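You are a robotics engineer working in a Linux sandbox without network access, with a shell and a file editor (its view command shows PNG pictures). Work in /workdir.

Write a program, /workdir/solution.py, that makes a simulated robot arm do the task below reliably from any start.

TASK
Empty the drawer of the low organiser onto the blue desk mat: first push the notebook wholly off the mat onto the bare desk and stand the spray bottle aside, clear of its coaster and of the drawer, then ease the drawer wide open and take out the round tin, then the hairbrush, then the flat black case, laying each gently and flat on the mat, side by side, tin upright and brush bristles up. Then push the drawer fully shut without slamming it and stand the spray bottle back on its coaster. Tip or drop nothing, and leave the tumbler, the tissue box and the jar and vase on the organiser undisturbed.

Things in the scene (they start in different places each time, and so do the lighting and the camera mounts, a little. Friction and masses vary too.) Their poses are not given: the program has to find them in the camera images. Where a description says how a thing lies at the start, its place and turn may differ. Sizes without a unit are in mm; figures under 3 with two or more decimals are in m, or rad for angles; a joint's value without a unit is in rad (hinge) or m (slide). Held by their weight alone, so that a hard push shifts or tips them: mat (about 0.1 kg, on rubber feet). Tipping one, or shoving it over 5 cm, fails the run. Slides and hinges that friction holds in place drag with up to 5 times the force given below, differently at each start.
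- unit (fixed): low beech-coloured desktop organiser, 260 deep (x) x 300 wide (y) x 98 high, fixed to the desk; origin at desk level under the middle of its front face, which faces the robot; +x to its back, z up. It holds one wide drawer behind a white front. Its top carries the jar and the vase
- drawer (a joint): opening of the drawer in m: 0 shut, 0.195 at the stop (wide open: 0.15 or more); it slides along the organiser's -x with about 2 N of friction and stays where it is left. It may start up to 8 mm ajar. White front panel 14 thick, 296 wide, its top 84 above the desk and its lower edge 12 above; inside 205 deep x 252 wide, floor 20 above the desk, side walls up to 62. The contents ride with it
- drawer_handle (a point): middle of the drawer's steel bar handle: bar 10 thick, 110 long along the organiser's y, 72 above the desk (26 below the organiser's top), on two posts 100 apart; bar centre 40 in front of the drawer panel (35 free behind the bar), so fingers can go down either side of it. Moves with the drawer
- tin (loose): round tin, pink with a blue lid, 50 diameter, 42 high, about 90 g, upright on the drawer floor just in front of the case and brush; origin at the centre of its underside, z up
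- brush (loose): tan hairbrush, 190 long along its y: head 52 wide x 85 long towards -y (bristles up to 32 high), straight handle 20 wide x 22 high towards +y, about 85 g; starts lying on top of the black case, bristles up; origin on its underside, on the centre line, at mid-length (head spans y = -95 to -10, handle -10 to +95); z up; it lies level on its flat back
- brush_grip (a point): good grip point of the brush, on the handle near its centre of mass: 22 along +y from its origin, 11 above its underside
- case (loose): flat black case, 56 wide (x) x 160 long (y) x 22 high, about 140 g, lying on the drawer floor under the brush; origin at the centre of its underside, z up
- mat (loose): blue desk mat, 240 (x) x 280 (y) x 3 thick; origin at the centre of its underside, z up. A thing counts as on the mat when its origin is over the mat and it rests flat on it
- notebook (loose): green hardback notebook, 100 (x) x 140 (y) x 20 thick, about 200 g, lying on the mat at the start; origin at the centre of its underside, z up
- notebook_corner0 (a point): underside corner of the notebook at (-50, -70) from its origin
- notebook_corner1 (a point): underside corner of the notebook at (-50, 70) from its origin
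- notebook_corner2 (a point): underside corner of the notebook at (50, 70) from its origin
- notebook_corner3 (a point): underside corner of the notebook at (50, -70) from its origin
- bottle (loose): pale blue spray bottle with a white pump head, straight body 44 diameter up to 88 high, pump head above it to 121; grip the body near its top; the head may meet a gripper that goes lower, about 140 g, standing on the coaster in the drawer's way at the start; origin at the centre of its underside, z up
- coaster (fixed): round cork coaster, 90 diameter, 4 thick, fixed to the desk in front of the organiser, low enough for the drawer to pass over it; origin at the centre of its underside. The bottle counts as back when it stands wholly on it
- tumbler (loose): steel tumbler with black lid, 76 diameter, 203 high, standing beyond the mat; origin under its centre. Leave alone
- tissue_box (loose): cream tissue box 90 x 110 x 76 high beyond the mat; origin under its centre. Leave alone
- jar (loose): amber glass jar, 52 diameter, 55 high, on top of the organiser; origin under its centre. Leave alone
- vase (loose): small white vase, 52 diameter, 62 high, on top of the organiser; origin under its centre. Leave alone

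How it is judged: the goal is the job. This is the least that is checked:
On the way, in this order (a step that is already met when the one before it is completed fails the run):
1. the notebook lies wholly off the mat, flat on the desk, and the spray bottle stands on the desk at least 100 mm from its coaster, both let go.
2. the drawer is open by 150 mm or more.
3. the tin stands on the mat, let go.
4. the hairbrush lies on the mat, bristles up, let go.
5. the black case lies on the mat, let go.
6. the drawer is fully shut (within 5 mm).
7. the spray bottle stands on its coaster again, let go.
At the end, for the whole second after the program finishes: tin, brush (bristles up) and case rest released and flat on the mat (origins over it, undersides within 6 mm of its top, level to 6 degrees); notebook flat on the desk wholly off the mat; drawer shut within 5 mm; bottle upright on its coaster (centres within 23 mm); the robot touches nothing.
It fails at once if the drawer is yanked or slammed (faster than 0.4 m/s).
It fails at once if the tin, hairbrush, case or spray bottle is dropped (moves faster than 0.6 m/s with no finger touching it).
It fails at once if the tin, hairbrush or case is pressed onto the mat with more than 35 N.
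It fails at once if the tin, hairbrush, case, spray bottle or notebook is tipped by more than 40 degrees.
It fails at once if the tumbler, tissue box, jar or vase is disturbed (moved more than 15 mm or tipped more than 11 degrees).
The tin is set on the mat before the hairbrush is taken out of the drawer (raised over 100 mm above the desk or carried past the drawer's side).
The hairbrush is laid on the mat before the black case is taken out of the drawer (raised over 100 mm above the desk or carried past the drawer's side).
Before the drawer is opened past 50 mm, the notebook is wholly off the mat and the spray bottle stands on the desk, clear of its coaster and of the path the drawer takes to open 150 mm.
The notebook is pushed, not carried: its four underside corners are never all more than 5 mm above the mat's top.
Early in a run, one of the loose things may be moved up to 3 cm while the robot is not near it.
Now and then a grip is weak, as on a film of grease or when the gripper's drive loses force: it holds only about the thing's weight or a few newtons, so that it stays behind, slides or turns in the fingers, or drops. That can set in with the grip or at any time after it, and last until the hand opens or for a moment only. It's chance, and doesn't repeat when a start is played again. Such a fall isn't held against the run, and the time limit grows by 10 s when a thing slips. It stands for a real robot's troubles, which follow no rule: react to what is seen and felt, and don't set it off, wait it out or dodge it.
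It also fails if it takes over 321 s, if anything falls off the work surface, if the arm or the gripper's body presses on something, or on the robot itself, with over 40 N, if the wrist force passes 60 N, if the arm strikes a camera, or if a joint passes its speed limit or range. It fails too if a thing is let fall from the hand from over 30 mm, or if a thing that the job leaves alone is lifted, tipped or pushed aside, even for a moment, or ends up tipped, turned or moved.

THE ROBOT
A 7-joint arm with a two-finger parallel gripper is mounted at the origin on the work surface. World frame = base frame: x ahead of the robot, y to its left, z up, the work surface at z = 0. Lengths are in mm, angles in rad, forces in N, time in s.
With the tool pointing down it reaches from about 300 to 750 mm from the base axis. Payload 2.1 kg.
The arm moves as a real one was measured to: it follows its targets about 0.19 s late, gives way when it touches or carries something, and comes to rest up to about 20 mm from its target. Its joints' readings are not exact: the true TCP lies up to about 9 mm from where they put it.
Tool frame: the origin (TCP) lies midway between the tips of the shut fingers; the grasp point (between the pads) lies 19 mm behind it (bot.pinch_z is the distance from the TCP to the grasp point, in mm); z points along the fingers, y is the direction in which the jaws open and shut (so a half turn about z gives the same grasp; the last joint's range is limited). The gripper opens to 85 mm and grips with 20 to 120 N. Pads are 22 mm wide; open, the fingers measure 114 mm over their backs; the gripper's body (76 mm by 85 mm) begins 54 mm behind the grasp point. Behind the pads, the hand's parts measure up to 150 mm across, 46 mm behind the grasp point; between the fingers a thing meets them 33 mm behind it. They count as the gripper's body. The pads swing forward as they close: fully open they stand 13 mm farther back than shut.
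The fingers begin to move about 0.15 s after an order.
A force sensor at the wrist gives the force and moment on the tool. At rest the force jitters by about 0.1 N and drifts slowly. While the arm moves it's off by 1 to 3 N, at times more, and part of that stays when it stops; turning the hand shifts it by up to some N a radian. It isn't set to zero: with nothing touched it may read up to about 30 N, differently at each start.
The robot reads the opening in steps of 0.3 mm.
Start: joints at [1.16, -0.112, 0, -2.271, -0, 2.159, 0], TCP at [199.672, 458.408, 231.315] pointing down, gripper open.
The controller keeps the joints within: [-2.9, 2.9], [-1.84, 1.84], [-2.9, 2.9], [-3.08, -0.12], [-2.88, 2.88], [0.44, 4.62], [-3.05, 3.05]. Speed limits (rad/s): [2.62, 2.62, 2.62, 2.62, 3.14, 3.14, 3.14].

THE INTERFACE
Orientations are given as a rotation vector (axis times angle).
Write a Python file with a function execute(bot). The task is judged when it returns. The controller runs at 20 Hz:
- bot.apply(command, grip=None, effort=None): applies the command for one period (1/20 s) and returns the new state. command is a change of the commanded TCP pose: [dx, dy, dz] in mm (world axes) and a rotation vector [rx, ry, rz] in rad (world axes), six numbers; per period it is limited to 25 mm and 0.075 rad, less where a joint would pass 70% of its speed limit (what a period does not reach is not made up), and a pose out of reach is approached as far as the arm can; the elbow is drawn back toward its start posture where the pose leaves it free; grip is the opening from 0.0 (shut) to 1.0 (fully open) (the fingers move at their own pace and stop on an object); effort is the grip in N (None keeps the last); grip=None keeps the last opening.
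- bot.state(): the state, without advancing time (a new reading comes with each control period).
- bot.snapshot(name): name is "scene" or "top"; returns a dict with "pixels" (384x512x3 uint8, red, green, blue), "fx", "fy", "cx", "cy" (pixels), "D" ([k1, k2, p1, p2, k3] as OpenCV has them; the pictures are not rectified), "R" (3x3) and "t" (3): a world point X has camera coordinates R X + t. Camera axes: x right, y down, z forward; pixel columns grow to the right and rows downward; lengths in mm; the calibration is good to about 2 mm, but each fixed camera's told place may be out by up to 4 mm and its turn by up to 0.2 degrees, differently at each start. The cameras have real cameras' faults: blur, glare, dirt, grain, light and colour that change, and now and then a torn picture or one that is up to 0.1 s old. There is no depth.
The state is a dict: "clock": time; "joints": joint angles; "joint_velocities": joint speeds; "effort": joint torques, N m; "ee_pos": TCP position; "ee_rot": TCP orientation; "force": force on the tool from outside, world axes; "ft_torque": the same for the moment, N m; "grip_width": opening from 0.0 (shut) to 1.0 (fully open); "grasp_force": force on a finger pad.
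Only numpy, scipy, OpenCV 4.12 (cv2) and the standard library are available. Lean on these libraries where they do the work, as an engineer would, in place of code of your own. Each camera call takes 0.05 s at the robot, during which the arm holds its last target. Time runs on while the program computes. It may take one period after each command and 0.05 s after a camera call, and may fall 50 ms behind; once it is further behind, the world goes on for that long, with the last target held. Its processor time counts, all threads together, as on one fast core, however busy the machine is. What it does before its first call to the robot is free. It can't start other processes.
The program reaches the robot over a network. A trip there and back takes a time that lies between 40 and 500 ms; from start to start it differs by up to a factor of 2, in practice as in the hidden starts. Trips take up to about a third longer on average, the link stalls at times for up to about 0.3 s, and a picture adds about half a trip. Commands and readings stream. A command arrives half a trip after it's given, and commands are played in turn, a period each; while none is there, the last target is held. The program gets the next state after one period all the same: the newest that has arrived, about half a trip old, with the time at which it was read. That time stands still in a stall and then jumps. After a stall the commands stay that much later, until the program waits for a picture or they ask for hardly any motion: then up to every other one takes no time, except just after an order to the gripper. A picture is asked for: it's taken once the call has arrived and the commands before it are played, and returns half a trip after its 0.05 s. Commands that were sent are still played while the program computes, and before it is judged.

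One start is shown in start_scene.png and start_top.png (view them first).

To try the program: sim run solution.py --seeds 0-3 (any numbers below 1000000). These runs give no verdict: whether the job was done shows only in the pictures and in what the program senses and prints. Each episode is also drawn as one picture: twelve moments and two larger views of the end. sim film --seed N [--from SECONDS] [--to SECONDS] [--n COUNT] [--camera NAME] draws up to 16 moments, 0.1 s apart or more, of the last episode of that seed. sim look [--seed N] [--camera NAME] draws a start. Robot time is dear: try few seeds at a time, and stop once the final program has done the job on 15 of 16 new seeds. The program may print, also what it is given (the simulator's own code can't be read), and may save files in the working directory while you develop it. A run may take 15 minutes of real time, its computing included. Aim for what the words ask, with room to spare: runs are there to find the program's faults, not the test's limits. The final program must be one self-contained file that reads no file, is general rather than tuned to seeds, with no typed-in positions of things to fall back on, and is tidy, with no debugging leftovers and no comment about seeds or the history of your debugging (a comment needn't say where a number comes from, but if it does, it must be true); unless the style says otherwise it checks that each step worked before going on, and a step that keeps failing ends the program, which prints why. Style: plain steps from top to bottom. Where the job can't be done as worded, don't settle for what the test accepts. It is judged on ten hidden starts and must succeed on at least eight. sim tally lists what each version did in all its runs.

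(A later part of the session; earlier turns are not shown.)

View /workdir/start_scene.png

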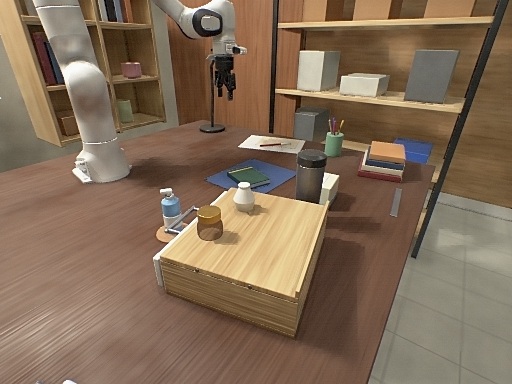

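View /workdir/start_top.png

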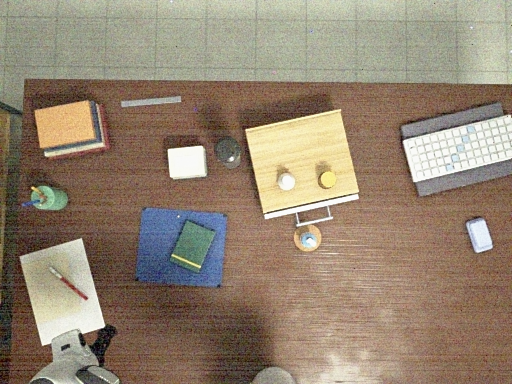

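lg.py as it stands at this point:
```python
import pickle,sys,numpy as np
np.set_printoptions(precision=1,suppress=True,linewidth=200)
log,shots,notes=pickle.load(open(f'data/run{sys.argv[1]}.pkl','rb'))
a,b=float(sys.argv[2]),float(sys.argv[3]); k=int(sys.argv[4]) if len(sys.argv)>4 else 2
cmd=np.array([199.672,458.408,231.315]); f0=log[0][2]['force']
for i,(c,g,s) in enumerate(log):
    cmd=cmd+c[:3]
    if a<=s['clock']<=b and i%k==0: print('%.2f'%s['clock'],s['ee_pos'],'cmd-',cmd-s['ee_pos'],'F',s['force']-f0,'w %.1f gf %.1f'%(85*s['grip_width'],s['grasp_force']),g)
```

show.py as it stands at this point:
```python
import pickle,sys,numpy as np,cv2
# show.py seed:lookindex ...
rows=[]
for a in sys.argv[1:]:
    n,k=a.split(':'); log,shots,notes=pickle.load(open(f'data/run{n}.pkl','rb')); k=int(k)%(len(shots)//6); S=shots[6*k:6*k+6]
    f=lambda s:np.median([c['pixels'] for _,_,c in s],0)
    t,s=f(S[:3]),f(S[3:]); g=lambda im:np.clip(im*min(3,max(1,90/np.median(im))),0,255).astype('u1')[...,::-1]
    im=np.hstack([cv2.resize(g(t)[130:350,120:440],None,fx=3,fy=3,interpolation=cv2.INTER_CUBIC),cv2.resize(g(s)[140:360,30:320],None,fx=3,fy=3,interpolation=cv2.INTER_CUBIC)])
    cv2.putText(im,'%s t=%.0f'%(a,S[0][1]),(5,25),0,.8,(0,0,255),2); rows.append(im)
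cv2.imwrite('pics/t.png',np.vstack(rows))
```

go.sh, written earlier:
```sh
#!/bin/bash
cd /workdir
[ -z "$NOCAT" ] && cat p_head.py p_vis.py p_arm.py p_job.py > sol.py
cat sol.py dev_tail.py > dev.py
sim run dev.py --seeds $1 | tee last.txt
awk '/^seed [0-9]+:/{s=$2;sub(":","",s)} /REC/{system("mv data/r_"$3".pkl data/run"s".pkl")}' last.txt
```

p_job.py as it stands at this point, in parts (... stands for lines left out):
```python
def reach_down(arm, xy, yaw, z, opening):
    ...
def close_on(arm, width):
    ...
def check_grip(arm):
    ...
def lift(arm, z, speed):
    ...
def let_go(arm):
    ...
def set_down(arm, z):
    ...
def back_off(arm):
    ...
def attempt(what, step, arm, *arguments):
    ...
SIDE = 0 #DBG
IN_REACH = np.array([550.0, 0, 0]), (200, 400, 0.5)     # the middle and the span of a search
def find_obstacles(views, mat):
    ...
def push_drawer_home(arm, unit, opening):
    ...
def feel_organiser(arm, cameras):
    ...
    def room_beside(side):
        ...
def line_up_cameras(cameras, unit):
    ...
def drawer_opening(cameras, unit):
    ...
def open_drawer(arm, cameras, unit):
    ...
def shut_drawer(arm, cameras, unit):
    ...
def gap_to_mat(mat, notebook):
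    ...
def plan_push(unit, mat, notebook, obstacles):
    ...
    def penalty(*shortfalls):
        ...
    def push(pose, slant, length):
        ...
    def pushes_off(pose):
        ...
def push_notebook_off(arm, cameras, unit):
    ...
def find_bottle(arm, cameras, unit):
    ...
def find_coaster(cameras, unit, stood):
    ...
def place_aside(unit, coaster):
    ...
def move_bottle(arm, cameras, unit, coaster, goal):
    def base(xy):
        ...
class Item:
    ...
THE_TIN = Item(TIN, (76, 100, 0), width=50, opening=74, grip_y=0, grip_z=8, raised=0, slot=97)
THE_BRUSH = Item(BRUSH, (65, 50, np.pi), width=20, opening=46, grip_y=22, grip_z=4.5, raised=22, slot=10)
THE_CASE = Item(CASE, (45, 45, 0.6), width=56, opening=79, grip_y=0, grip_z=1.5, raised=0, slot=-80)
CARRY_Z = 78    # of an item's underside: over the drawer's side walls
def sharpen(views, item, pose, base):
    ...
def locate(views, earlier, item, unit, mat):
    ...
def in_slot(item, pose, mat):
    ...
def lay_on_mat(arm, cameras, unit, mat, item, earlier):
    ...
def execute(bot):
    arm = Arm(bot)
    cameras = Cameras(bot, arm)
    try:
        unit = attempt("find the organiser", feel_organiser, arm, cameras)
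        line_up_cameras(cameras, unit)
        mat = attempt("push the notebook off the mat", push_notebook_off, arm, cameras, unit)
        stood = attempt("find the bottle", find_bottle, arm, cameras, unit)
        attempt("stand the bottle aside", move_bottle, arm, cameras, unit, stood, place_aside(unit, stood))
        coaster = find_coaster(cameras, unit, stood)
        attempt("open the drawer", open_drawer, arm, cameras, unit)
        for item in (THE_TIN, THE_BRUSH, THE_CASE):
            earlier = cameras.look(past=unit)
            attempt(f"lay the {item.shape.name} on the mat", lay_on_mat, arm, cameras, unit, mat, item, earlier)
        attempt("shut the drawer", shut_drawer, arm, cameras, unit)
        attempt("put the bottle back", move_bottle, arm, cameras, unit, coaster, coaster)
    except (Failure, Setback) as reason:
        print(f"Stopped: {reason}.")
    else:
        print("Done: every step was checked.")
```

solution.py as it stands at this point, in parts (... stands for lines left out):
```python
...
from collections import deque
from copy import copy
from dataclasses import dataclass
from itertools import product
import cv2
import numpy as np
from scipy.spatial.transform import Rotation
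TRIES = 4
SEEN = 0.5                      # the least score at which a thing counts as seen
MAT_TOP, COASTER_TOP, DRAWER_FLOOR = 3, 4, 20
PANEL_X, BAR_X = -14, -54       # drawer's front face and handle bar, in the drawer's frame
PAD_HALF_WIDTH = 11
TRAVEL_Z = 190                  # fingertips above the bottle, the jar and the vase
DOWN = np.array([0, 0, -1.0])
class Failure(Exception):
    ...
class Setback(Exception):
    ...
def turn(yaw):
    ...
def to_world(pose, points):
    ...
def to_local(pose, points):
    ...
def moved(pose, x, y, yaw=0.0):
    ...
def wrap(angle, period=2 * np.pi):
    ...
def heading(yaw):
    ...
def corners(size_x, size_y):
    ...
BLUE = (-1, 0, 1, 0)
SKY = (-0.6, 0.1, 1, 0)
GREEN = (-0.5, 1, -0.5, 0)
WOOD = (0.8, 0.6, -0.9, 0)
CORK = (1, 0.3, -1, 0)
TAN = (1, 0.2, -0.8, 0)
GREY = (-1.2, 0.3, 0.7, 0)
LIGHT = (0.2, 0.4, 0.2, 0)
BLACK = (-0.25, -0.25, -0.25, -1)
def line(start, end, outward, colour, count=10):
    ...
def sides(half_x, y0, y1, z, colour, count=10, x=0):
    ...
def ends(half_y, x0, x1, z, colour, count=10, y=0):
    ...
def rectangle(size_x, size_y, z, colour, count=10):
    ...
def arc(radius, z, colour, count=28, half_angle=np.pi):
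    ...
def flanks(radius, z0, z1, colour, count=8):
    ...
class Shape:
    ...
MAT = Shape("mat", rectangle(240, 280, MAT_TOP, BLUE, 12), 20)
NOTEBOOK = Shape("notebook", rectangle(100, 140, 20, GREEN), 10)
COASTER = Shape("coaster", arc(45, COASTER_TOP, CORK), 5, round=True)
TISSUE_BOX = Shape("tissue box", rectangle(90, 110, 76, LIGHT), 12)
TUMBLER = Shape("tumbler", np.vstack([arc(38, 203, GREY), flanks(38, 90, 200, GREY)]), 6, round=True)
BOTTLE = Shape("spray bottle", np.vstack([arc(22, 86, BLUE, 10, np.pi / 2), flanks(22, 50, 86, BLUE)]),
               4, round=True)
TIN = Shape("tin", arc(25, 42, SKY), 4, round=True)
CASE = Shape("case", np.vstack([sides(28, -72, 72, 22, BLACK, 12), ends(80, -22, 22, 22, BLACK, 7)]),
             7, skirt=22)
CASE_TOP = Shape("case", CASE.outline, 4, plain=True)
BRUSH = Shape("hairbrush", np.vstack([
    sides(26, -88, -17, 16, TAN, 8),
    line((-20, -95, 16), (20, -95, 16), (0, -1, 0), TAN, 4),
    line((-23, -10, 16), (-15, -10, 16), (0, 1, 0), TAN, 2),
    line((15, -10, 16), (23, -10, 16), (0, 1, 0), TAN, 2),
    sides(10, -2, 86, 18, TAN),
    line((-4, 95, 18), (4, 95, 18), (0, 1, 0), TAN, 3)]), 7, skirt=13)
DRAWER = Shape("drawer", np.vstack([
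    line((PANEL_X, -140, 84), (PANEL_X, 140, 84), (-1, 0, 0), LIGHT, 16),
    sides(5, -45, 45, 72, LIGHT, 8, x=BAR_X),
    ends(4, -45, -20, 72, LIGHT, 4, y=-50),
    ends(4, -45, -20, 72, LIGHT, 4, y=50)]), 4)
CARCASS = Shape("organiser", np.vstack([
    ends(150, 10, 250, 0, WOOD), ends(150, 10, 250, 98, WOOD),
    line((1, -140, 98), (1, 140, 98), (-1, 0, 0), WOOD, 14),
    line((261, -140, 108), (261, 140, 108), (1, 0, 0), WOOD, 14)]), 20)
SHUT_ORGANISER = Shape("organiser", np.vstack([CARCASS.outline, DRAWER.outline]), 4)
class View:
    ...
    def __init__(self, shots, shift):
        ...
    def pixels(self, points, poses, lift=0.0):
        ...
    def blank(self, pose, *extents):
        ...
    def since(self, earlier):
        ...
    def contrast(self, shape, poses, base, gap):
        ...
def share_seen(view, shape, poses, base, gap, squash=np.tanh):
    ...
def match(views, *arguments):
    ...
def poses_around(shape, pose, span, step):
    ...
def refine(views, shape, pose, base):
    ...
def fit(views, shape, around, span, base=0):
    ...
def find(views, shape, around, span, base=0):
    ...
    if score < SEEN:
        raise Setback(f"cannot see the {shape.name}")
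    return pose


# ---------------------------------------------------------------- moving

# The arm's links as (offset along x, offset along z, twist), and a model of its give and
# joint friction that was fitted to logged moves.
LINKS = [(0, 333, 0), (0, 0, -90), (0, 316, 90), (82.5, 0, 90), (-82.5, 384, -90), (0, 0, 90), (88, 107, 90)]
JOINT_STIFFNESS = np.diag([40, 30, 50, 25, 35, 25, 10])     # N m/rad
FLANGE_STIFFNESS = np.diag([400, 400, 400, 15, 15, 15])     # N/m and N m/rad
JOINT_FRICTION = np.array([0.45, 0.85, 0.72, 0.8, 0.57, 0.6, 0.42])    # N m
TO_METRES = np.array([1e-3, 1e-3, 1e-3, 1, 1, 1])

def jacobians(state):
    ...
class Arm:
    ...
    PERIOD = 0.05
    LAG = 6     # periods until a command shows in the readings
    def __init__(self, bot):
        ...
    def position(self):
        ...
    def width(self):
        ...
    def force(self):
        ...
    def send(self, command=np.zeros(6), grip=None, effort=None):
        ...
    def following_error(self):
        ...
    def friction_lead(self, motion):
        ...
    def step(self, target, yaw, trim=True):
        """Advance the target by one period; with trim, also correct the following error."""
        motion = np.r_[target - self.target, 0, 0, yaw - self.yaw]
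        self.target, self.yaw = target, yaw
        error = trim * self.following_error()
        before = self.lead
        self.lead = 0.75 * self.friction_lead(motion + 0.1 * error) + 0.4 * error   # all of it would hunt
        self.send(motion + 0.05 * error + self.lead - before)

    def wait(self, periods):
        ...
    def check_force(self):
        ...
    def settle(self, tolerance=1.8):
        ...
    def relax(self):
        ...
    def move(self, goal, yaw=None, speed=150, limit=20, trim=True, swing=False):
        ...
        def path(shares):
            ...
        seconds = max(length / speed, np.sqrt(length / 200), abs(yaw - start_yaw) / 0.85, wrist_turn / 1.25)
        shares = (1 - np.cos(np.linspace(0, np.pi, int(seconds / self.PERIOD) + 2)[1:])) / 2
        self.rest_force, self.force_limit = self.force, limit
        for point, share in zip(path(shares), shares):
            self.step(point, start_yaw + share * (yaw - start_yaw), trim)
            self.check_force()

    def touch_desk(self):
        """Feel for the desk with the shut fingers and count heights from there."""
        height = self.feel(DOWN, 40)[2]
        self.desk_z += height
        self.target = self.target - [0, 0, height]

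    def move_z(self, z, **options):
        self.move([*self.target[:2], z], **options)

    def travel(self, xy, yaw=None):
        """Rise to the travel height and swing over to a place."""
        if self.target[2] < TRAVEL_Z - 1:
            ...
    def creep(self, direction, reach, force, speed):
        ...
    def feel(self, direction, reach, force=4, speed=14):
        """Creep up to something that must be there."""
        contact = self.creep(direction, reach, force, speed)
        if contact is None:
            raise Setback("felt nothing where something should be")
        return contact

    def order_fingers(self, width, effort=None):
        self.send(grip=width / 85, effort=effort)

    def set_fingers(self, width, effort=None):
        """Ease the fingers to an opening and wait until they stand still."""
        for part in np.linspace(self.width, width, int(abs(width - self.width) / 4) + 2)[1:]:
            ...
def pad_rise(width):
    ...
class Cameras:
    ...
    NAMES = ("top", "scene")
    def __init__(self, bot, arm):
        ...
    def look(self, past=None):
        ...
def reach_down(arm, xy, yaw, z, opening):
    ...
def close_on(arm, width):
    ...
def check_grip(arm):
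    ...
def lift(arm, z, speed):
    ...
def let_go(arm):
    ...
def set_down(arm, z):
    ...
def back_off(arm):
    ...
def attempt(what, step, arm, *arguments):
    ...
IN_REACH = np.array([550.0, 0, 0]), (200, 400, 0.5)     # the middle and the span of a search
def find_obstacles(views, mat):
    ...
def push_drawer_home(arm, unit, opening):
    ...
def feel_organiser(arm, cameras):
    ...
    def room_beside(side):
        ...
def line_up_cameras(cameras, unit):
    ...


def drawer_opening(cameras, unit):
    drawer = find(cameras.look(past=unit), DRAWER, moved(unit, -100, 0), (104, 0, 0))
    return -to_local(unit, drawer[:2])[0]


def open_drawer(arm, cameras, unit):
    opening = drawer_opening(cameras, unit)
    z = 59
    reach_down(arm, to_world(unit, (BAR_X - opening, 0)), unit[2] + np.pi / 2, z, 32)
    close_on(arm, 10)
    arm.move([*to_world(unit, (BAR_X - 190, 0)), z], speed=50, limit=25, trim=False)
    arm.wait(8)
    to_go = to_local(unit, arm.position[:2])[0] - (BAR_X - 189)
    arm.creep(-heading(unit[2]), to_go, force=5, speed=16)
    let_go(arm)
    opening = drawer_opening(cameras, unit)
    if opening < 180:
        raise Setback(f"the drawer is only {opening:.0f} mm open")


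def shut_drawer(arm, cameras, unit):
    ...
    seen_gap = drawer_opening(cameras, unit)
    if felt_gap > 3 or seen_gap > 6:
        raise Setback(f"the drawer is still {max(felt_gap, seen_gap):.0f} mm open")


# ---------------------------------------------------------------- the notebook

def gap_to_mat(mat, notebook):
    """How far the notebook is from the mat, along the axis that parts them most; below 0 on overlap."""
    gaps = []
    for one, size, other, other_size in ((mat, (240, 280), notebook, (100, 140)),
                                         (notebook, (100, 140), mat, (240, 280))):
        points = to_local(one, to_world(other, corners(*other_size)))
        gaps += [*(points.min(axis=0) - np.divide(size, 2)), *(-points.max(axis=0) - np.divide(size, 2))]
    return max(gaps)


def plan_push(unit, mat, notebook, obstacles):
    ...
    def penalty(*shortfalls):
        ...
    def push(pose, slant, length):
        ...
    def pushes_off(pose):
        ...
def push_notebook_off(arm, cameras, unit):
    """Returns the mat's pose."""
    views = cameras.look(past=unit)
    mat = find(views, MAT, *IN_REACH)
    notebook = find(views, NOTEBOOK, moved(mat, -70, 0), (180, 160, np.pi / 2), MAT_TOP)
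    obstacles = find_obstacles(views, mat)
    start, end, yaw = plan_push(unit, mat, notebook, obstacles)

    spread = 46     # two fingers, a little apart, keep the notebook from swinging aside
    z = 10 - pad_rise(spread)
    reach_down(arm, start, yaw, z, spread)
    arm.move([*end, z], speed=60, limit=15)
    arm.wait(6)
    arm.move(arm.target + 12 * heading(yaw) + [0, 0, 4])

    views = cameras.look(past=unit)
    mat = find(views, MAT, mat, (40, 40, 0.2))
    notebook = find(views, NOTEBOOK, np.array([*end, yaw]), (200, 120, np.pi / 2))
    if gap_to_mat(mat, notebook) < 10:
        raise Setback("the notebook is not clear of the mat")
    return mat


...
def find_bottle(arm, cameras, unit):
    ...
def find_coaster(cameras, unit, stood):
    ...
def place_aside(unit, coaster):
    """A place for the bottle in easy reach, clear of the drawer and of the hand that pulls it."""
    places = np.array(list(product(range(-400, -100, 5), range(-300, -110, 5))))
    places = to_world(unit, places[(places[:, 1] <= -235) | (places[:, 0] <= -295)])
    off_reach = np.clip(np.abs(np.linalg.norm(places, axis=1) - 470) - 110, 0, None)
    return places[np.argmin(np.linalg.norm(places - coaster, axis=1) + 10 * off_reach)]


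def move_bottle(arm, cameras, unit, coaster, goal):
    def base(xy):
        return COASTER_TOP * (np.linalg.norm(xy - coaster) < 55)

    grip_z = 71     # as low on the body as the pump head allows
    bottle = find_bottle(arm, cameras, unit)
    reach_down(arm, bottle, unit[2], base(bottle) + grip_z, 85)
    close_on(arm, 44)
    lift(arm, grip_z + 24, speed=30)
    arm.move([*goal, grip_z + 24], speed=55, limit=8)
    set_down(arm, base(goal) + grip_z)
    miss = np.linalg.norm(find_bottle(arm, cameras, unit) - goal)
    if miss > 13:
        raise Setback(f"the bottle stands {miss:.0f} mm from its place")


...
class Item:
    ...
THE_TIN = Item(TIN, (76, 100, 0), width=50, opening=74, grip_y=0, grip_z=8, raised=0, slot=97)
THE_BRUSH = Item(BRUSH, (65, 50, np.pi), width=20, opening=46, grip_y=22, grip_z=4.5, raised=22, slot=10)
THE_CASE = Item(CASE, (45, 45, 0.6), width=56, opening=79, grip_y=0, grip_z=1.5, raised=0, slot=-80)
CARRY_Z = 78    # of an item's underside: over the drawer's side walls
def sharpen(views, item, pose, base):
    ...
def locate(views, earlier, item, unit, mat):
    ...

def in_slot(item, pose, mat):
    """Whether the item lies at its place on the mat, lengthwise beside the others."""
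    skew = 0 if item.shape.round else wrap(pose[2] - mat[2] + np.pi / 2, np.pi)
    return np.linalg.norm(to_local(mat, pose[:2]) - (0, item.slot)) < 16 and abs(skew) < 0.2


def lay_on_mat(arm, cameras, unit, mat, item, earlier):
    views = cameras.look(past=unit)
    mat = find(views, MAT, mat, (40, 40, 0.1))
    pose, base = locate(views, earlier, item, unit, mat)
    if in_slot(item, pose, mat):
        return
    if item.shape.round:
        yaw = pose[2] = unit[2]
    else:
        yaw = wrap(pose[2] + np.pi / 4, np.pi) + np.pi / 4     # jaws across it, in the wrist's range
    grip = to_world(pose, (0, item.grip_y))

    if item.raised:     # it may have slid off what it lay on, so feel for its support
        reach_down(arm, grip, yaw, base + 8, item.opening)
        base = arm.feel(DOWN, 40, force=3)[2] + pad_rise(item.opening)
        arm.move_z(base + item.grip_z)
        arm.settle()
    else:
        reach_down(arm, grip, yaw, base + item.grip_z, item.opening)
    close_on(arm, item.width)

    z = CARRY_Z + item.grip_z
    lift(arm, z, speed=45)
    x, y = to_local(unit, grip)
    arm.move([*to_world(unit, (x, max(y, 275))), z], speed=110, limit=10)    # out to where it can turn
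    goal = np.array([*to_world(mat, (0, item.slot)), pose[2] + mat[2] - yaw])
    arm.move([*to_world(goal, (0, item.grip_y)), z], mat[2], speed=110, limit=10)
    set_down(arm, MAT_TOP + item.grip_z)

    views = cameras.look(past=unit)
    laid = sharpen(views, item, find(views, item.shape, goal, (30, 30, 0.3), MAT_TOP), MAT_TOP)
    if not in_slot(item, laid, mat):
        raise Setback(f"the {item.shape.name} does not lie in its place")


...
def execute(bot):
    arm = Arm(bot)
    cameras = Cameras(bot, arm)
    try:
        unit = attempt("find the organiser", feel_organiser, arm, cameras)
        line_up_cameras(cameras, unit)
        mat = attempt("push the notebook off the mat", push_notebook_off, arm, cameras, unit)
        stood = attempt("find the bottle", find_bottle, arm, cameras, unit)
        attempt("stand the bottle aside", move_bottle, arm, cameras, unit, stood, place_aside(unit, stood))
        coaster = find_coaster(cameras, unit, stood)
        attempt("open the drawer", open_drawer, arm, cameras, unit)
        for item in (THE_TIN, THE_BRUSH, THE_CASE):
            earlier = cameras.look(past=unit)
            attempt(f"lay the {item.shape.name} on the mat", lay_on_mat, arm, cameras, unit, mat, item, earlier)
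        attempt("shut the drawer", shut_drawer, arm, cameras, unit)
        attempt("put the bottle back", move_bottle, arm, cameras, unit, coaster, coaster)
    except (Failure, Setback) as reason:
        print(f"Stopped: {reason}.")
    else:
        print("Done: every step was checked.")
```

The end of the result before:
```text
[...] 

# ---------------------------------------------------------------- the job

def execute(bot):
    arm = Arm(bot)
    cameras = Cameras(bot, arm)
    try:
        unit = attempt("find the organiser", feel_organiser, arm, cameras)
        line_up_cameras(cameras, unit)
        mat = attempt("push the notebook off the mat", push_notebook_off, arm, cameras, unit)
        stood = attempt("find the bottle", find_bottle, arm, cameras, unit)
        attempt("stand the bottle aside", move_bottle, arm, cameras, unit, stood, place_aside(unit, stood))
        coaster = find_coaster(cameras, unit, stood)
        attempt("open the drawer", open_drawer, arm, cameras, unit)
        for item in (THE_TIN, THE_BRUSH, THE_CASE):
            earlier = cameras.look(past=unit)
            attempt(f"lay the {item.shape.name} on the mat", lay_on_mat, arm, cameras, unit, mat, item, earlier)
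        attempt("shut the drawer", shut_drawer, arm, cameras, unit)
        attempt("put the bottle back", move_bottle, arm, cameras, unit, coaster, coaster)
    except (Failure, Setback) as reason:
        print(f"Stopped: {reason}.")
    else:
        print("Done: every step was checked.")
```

```bash
cd /workdir; python3 - <<'E'
s=open('p_arm.py').read()
s=s.replace("""# The arm's links as (offset along x, offset along z, twist), and a model of its give and
# joint friction that was fitted to logged moves.""","""# The arm's links as (offset along x, offset along z, twist in degrees), and a rough model
# of its give and its joints' friction.""")
s=s.replace("""        before = self.lead
        self.lead = 0.75 * self.friction_lead(motion + 0.1 * error) + 0.4 * error   # all of it would hunt
""","""        friction = 0.75 * self.friction_lead(motion + 0.1 * error)      # the full lead makes the arm hunt
        before, self.lead = self.lead, friction + 0.4 * error
""")
# keep the methods in the order of use
a=s.index('    def touch_desk'); b=s.index('    def move_z'); td=s[a:b]; s=s[:a]+s[b:]
s=s.replace('    def order_fingers',td+'    def order_fingers')
open('p_arm.py','w').write(s)
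s=open('p_job.py').read()
s=s.replace('''    obstacles = find_obstacles(views, mat)
    start, end, yaw = plan_push(unit, mat, notebook, obstacles)
''','''    if gap_to_mat(mat, notebook) > CLEAR_OF_MAT:
        return mat
    obstacles = find_obstacles(views, mat)
    start, end, yaw = plan_push(unit, mat, notebook, obstacles)
''').replace("gap_to_mat(mat, notebook) < 10","gap_to_mat(mat, notebook) <= CLEAR_OF_MAT").replace("def gap_to_mat","CLEAR_OF_MAT = 12\n\n\ndef gap_to_mat")
s=s.replace('''    """Returns the mat's pose."""''','''    """Push the notebook onto the desk in front of the mat. Returns the mat's pose."""''')
s=s.replace('''def open_drawer(arm, cameras, unit):
''','''def open_drawer(arm, cameras, unit):
    """Pull the drawer by its bar to just short of its stop."""
''').replace('''def move_bottle(arm, cameras, unit, coaster, goal):
''','''def move_bottle(arm, cameras, unit, coaster, goal):
    """Carry the bottle, just above the desk, from wherever it stands to the goal."""
''').replace('''def lay_on_mat(arm, cameras, unit, mat, item, earlier):
''','''def lay_on_mat(arm, cameras, unit, mat, item, earlier):
    """Take an item to its place on the mat. `earlier` are views from before it was first touched."""
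''').replace('''            attempt(f"lay the {item.shape.name} on the mat", lay_on_mat, arm, cameras, unit, mat, item, earlier)''','''            attempt(f"lay out the {item.shape.name}", lay_on_mat, arm, cameras, unit, mat, item, earlier)''')
open('p_job.py','w').write(s)
E
cat p_head.py p_vis.py p_arm.py p_job.py | grep -v '#DBG' > solution.py; python3 -m py_compile solution.py && grep -n "SIDE\|print" solution.py; time sim run solution.py --seeds 100-103
```

```text
571:            print(f"Trying to {what}: {reason}.")
888:        print(f"Stopped: {reason}.")
890:        print("Done: every step was checked.")
seed 100: ran (209.28 s, 3.62 s of it while the program computed)
  peaks (forces smoothed over 0.04 s; joint_speed as a share of its limit): {'wrist_N': 18.1, 'joint_speed': 0.58}
  printed:
    Trying to lay out the case: the grip is weak.
    Done: every step was checked.
seed 101: ran (201.14 s, 4.17 s of it while the program computed)
  peaks (forces smoothed over 0.04 s; joint_speed as a share of its limit): {'wrist_N': 18.7, 'joint_speed': 0.61}
  printed:
    Done: every step was checked.
seed 102: ran (74.59 s, 1.97 s of it while the program computed)
  peaks (forces smoothed over 0.04 s; joint_speed as a share of its limit): {'wrist_N': 18.9, 'joint_speed': 0.54}
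  printed:
    Trying to push the notebook off the mat: the notebook is not clear of the mat.
    Trying to push the notebook off the mat: the hand met something.
    Trying to push the notebook off the mat: the hand met something.
    Trying to push the notebook off the mat: the hand met something.
    Stopped: could not push the notebook off the mat: the hand met something.
seed 103: ran (204.3 s, 3.57 s of it while the program computed)
  peaks (forces smoothed over 0.04 s; joint_speed as a share of its limit): {'wrist_N': 18.93, 'joint_speed': 0.57}
  printed:
    Done: every step was checked.
seed 100 drawn, picture: /workdir/pics/film_30_100.png
seed 101 drawn, picture: /workdir/pics/film_30_101.png
seed 102 drawn, picture: /workdir/pics/film_30_102.png
seed 103 drawn, picture: /workdir/pics/film_30_103.png
4 run

real	8m59.340s
user	0m0.072s
sys	0m0.009s
```

View /workdir/pics/film_30_102.png

```bash
cd /workdir; python3 -c "
import cv2,numpy as np
cv2.imwrite('pics/t.png',np.vstack([cv2.imread(f'pics/film_30_{s}.png')[675:] for s in (100,101,103)]))"
```

View /workdir/pics/t.png

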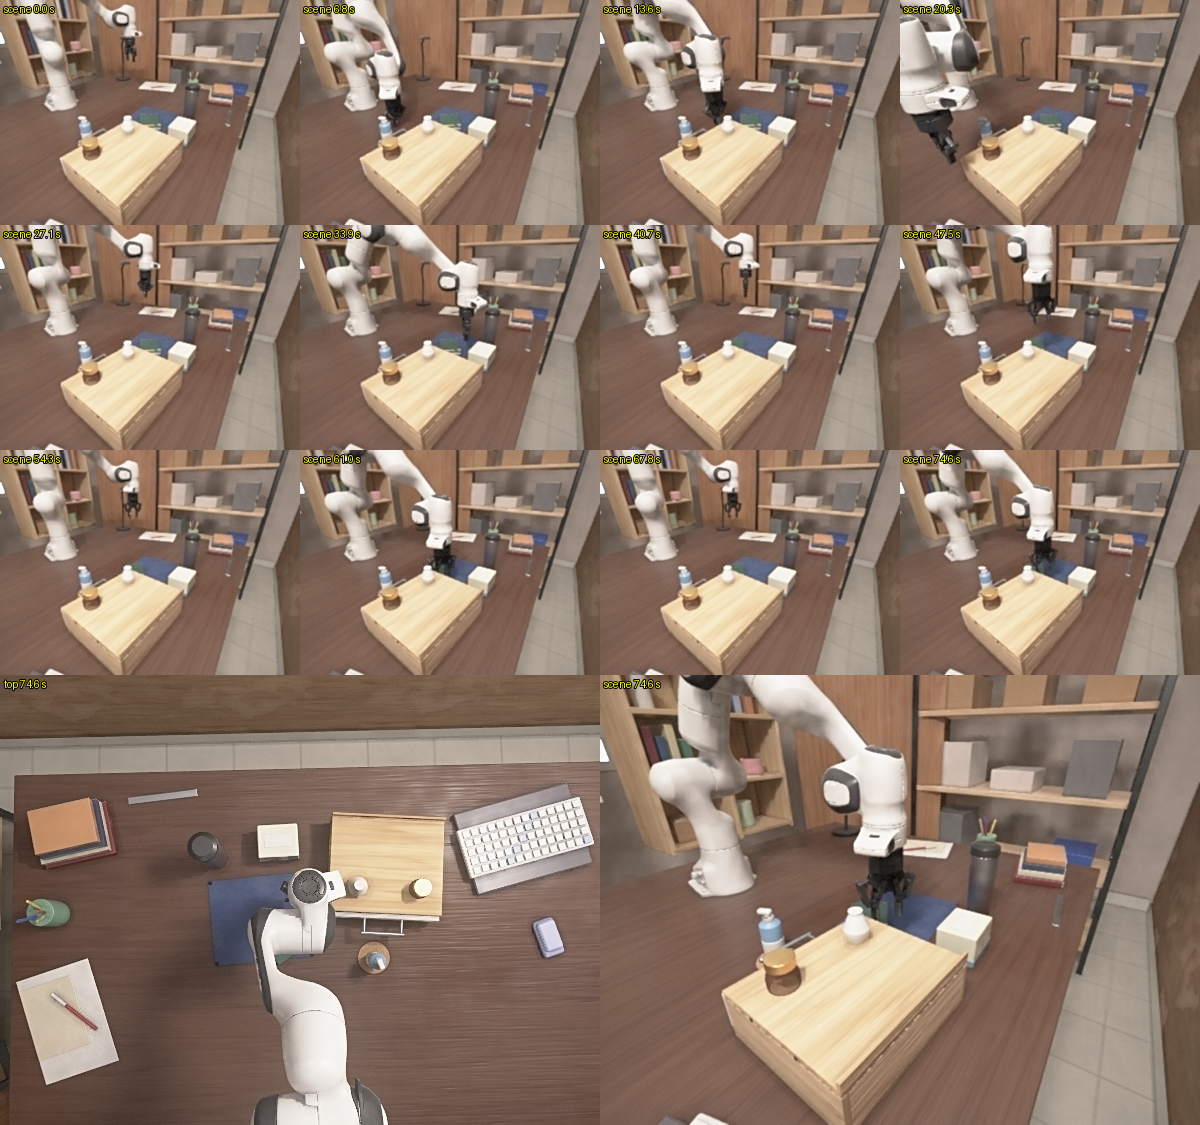

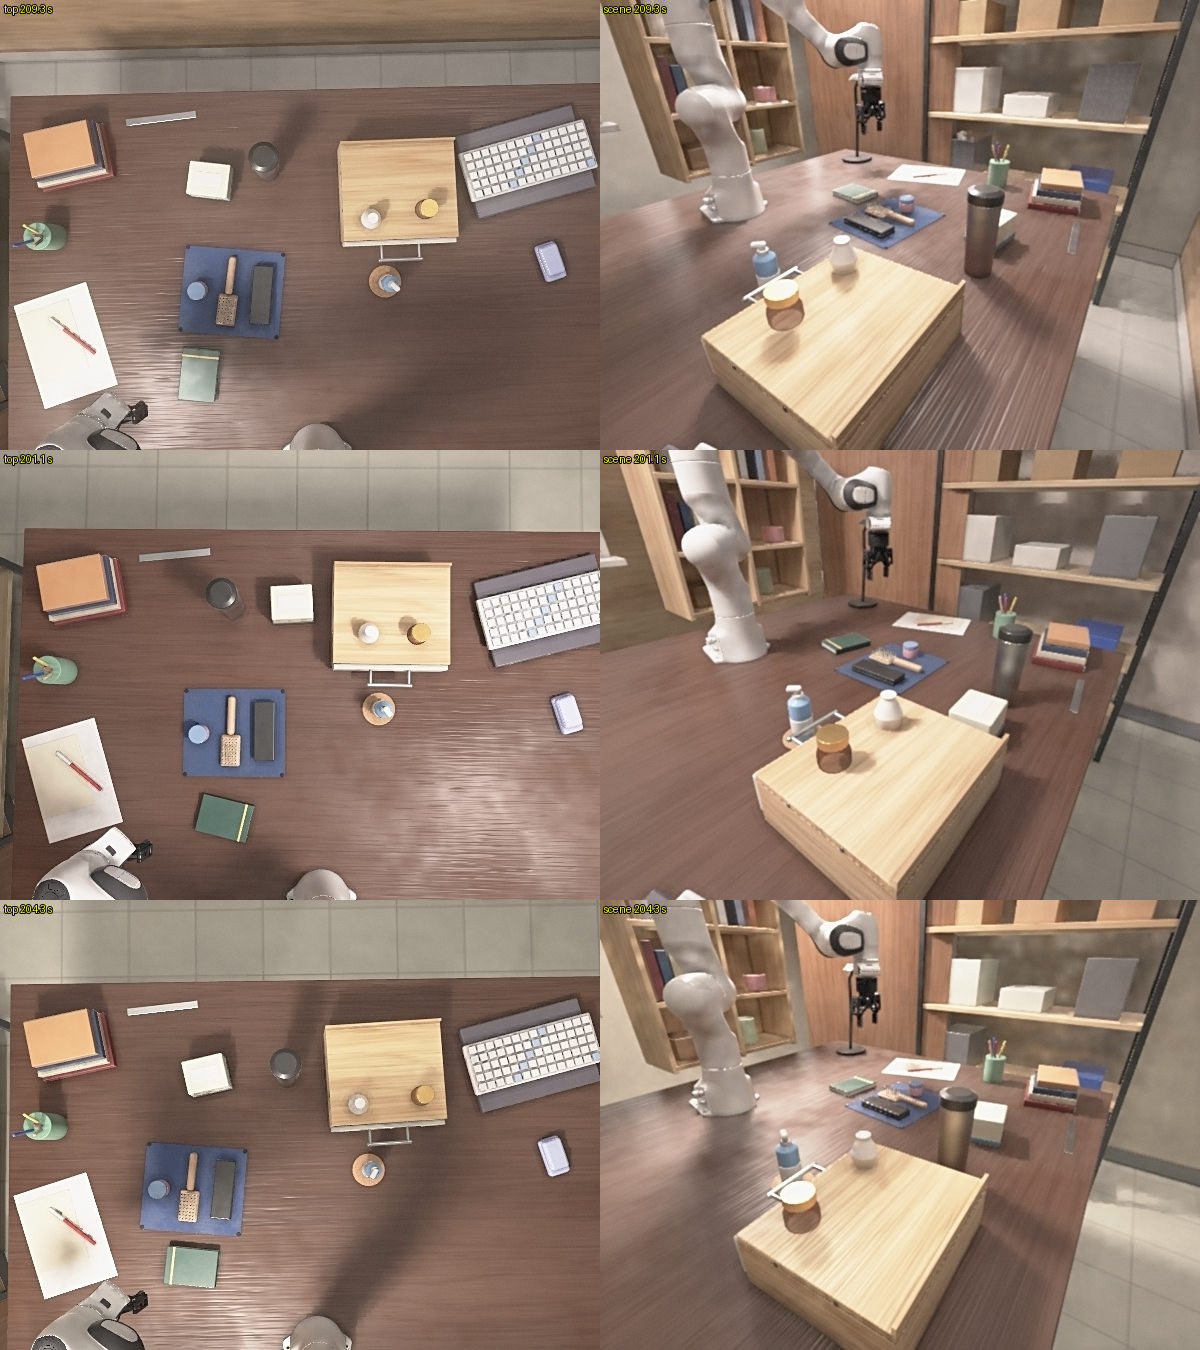

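```bash
cd /workdir; cat p_head.py p_vis.py p_arm.py p_job.py | sed 's/^TRIES = 4/TRIES = 2/; s/^        stood = attempt/        return\n        stood = attempt/' > sol.py; NOCAT=1 ./go.sh 102; python3 lg.py 102 46 52 2; python3 show.py 102:1 102:2
```

View /workdir/pics/t.png

```text
seed 102: ran (52.38 s, 1.57 s of it while the program computed)
  peaks (forces smoothed over 0.04 s; joint_speed as a share of its limit): {'wrist_N': 18.56, 'joint_speed': 0.54}
  printed:
      23.2 felt [ 577.66 -188.31   -0.07] 2.0 2.8 -9.3 -1 74.76181904693831 90.63657876810953
      29.1 shift [-0.16 -9.26 -0.11] 0.8959426
      29.1 shift [ 9.92 -6.26  0.05] 0.68848723
      29.6 push [575.34 139.76   0.08] [596.65 103.49   0.68] [663.25 149.  ] [577.38  90.32] 0.6 [140, 141]
      42.5 pushed [575.04 139.56   0.07] [525.1   61.03   0.62] -138.94098429766285
      42.5 Trying to push the notebook off the mat: the notebook is not clear of the mat.
      44.5 push [575.03 139.73   0.07] [525.59  61.28   0.62] [620.52   6.68] [395.41 136.16] -0.52 [284, 182]
      50.0 Trying to push the notebook off the mat: the hand met something.
      50.8 Stopped: could not push the notebook off the mat: the hand met something.
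      50.8 REC 4e6147
seed 102 drawn, picture: /workdir/pics/film_31_102.png
1 run
46.08 [492.  268.1 195.9] cmd- [ 63.6 -90.2   4.7] F [0.2 0.7 0.4] w 46.2 gf 0.0 None
46.16 [514.  239.6 195.7] cmd- [ 58.9 -96.3   4.9] F [ 0.   0.9 -0.5] w 46.2 gf 0.0 None
46.27 [539.3 201.2 195.3] cmd- [ 47.4 -90.6   5.3] F [ 0.3 -0.1 -0.6] w 46.2 gf 0.0 None
46.38 [560.7 162.7 195. ] cmd- [ 39.7 -81.    4.3] F [-0.4 -0.9  0.2] w 46.2 gf 0.0 None
46.48 [576.8 128.2 194.8] cmd- [ 31.9 -72.5   5. ] F [ 0.4 -0.2  0.2] w 46.2 gf 0.0 None
46.55 [586.6 103.9 194.7] cmd- [ 27.4 -69.2   5.1] F [ 1.2 -0.   0.6] w 46.2 gf 0.0 None
46.67 [599.5  67.7 194.7] cmd- [ 18.2 -48.5   5.2] F [-0.2 -1.2  0.4] w 46.2 gf 0.0 None
46.77 [607.2  45.6 194.7] cmd- [ 12.5 -35.9   5.3] F [ 0.2 -0.8  0.3] w 46.2 gf 0.0 None
46.88 [614.   24.8 194.1] cmd- [  7.7 -17.9   4.7] F [ 0.6 -0.6 -0.8] w 46.2 gf 0.0 None
46.97 [617.6  11.8 193.5] cmd- [ 5.3 -3.5  2.5] F [-0.  -0.9  0.2] w 46.2 gf 0.0 None
47.08 [619.6   2.8 193. ] cmd- [ 2.6  7.6 -5.5] F [-0.4 -0.7 -0.4] w 46.2 gf 0.0 None
47.17 [621.    0.7 192.3] cmd- [ -0.1  10.6 -15.7] F [ 0.1 -0.5  0.5] w 46.2 gf 0.0 None
47.27 [620.6   3.1 189.3] cmd- [  0.    6.4 -26.7] F [-0.3 -0.3  0.2] w 46.2 gf 0.0 None
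47.35 [620.1   5.8 185.8] cmd- [  0.6   3.8 -39.5] F [0.2 0.6 0.4] w 46.2 gf 0.0 None
47.48 [620.7   8.8 175.8] cmd- [ -0.2   0.8 -46.6] F [0.4 0.5 0.9] w 46.2 gf 0.0 None
47.57 [621.1   8.7 163.8] cmd- [ -0.6   0.9 -51.5] F [0.  0.4 1. ] w 46.2 gf 0.0 None
47.67 [620.8   7.9 147.8] cmd- [ -0.4   1.7 -50.8] F [-0.1 -0.7  0.4] w 46.2 gf 0.0 None
47.77 [620.4   7.3 128.7] cmd- [ -0.1   2.3 -44.2] F [-0.4 -0.8  0.7] w 46.2 gf 0.0 None
47.87 [620.    7.1 112.3] cmd- [  0.2   2.5 -36.7] F [-0.3 -0.2  0.4] w 46.2 gf 0.0 None
47.97 [619.7   7.1  95.7] cmd- [  0.8   2.4 -24.8] F [ 0.3 -0.   0. ] w 46.2 gf 0.0 None
48.08 [619.4   7.1  80.8] cmd- [  1.5   2.3 -10.3] F [-0.2 -0.2 -0.6] w 46.2 gf 0.0 None
48.17 [619.4   7.1  70.8] cmd- [ 1.7  2.3 -0.3] F [ 0.2  0.5 -0.5] w 46.2 gf 0.0 None
48.25 [619.4   7.   66.1] cmd- [1.2 2.3 4.5] F [ 0.5  0.1 -0.6] w 46.2 gf 0.0 None
48.37 [619.5   7.   63.6] cmd- [0.4 2.5 8.9] F [ 0.1  0.2 -0.3] w 46.2 gf 0.0 None
48.47 [620.    6.9  63.5] cmd- [0.7 2.4 6.3] F [0.1 0.1 0.1] w 46.2 gf 0.0 None
48.51 [620.2   7.   63.5] cmd- [0.4 2.3 3.8] F [-0.   0.1  0. ] w 46.2 gf 0.0 None
48.51 [620.2   7.   63.5] cmd- [ 0.4  2.3 -0.3] F [-0.   0.1  0. ] w 46.2 gf 0.0 None
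48.77 [620.7   8.1  63.2] cmd- [-0.1  1.1 -5.3] F [-0.1  0.1 -0.2] w 46.2 gf 0.0 None
48.86 [620.8   8.4  63.2] cmd- [ -0.4   0.2 -11.5] F [-0.1 -0.  -0.1] w 46.2 gf 0.0 None
48.98 [620.9   8.8  63.1] cmd- [ -0.6  -0.5 -18.2] F [ 0.  -0.1  0.1] w 46.2 gf 0.0 None
49.08 [621.1   9.2  62. ] cmd- [ -1.   -1.4 -23.9] F [0.2 0.1 0.4] w 46.2 gf 0.0 None
49.17 [621.    9.4  58.6] cmd- [ -1.   -2.5 -27. ] F [0.1 0.3 0.3] w 46.2 gf 0.0 None
49.27 [620.6   9.3  53.4] cmd- [ -0.4  -4.3 -27.6] F [0.1 0.4 0.1] w 46.2 gf 0.0 None
49.38 [620.2   9.1  45.8] cmd- [  3.1  -4.7 -24.3] F [-0.2  1.5  1.4] w 46.2 gf 0.0 None
49.47 [620.2  10.7  39.5] cmd- [  4.6  -7.5 -21.3] F [0.3 2.1 0.9] w 46.2 gf 0.0 None
49.58 [620.   12.2  32.7] cmd- [  4.9 -10.  -16.2] F [0.4 3.6 1.5] w 46.2 gf 0.0 None
49.67 [619.8  13.1  27.9] cmd- [  3.4 -11.3 -11.1] F [-0.3  4.3  2.4] w 46.2 gf 0.0 None
49.75 [619.7  13.8  24.4] cmd- [  2.  -12.5  -7.1] F [0.2 5.  2.4] w 46.2 gf 0.0 None
49.87 [620.2  14.2  20.8] cmd- [  2.4 -12.9  -6.1] F [-0.1  5.4  2.3] w 46.2 gf 0.0 None
49.98 [620.6  14.3  18.8] cmd- [  3.9 -13.   -5.3] F [0.4 5.5 2. ] w 46.2 gf 0.0 None
50.08 [621.   14.3  18.1] cmd- [ 1.6 -3.1  8.1] F [0.1 5.6 2.7] w 46.2 gf 0.0 None
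50.17 [621.2  14.3  18. ] cmd- [-4.8 -3.1 14.4] F [0.1 5.5 3. ] w 46.2 gf 0.0 None
50.26 [621.3  14.4  17.8] cmd- [-7.  -4.2 20.8] F [0.4 5.9 2.6] w 46.2 gf 0.0 None
50.38 [621.6  15.1  17.6] cmd- [-7.5 -5.4 29.1] F [-0.3  2.9  0.9] w 46.2 gf 0.0 None
50.47 [621.8  15.3  17.7] cmd- [-7.9 -5.8 37.8] F [0.4 2.1 0.1] w 46.2 gf 0.0 None
50.57 [622.2  15.2  18.5] cmd- [-8.4 -5.8 45. ] F [-0.3  1.7 -0.4] w 46.2 gf 0.0 None
50.67 [622.7  14.2  21.7] cmd- [-9.5 -4.7 48.1] F [-0.5  0.6 -0.7] w 46.2 gf 0.0 None
50.77 [623.   12.5  28.7] cmd- [-10.1  -1.9  44.4] F [ 0.3 -0.4 -0.8] w 46.2 gf 0.0 None
```

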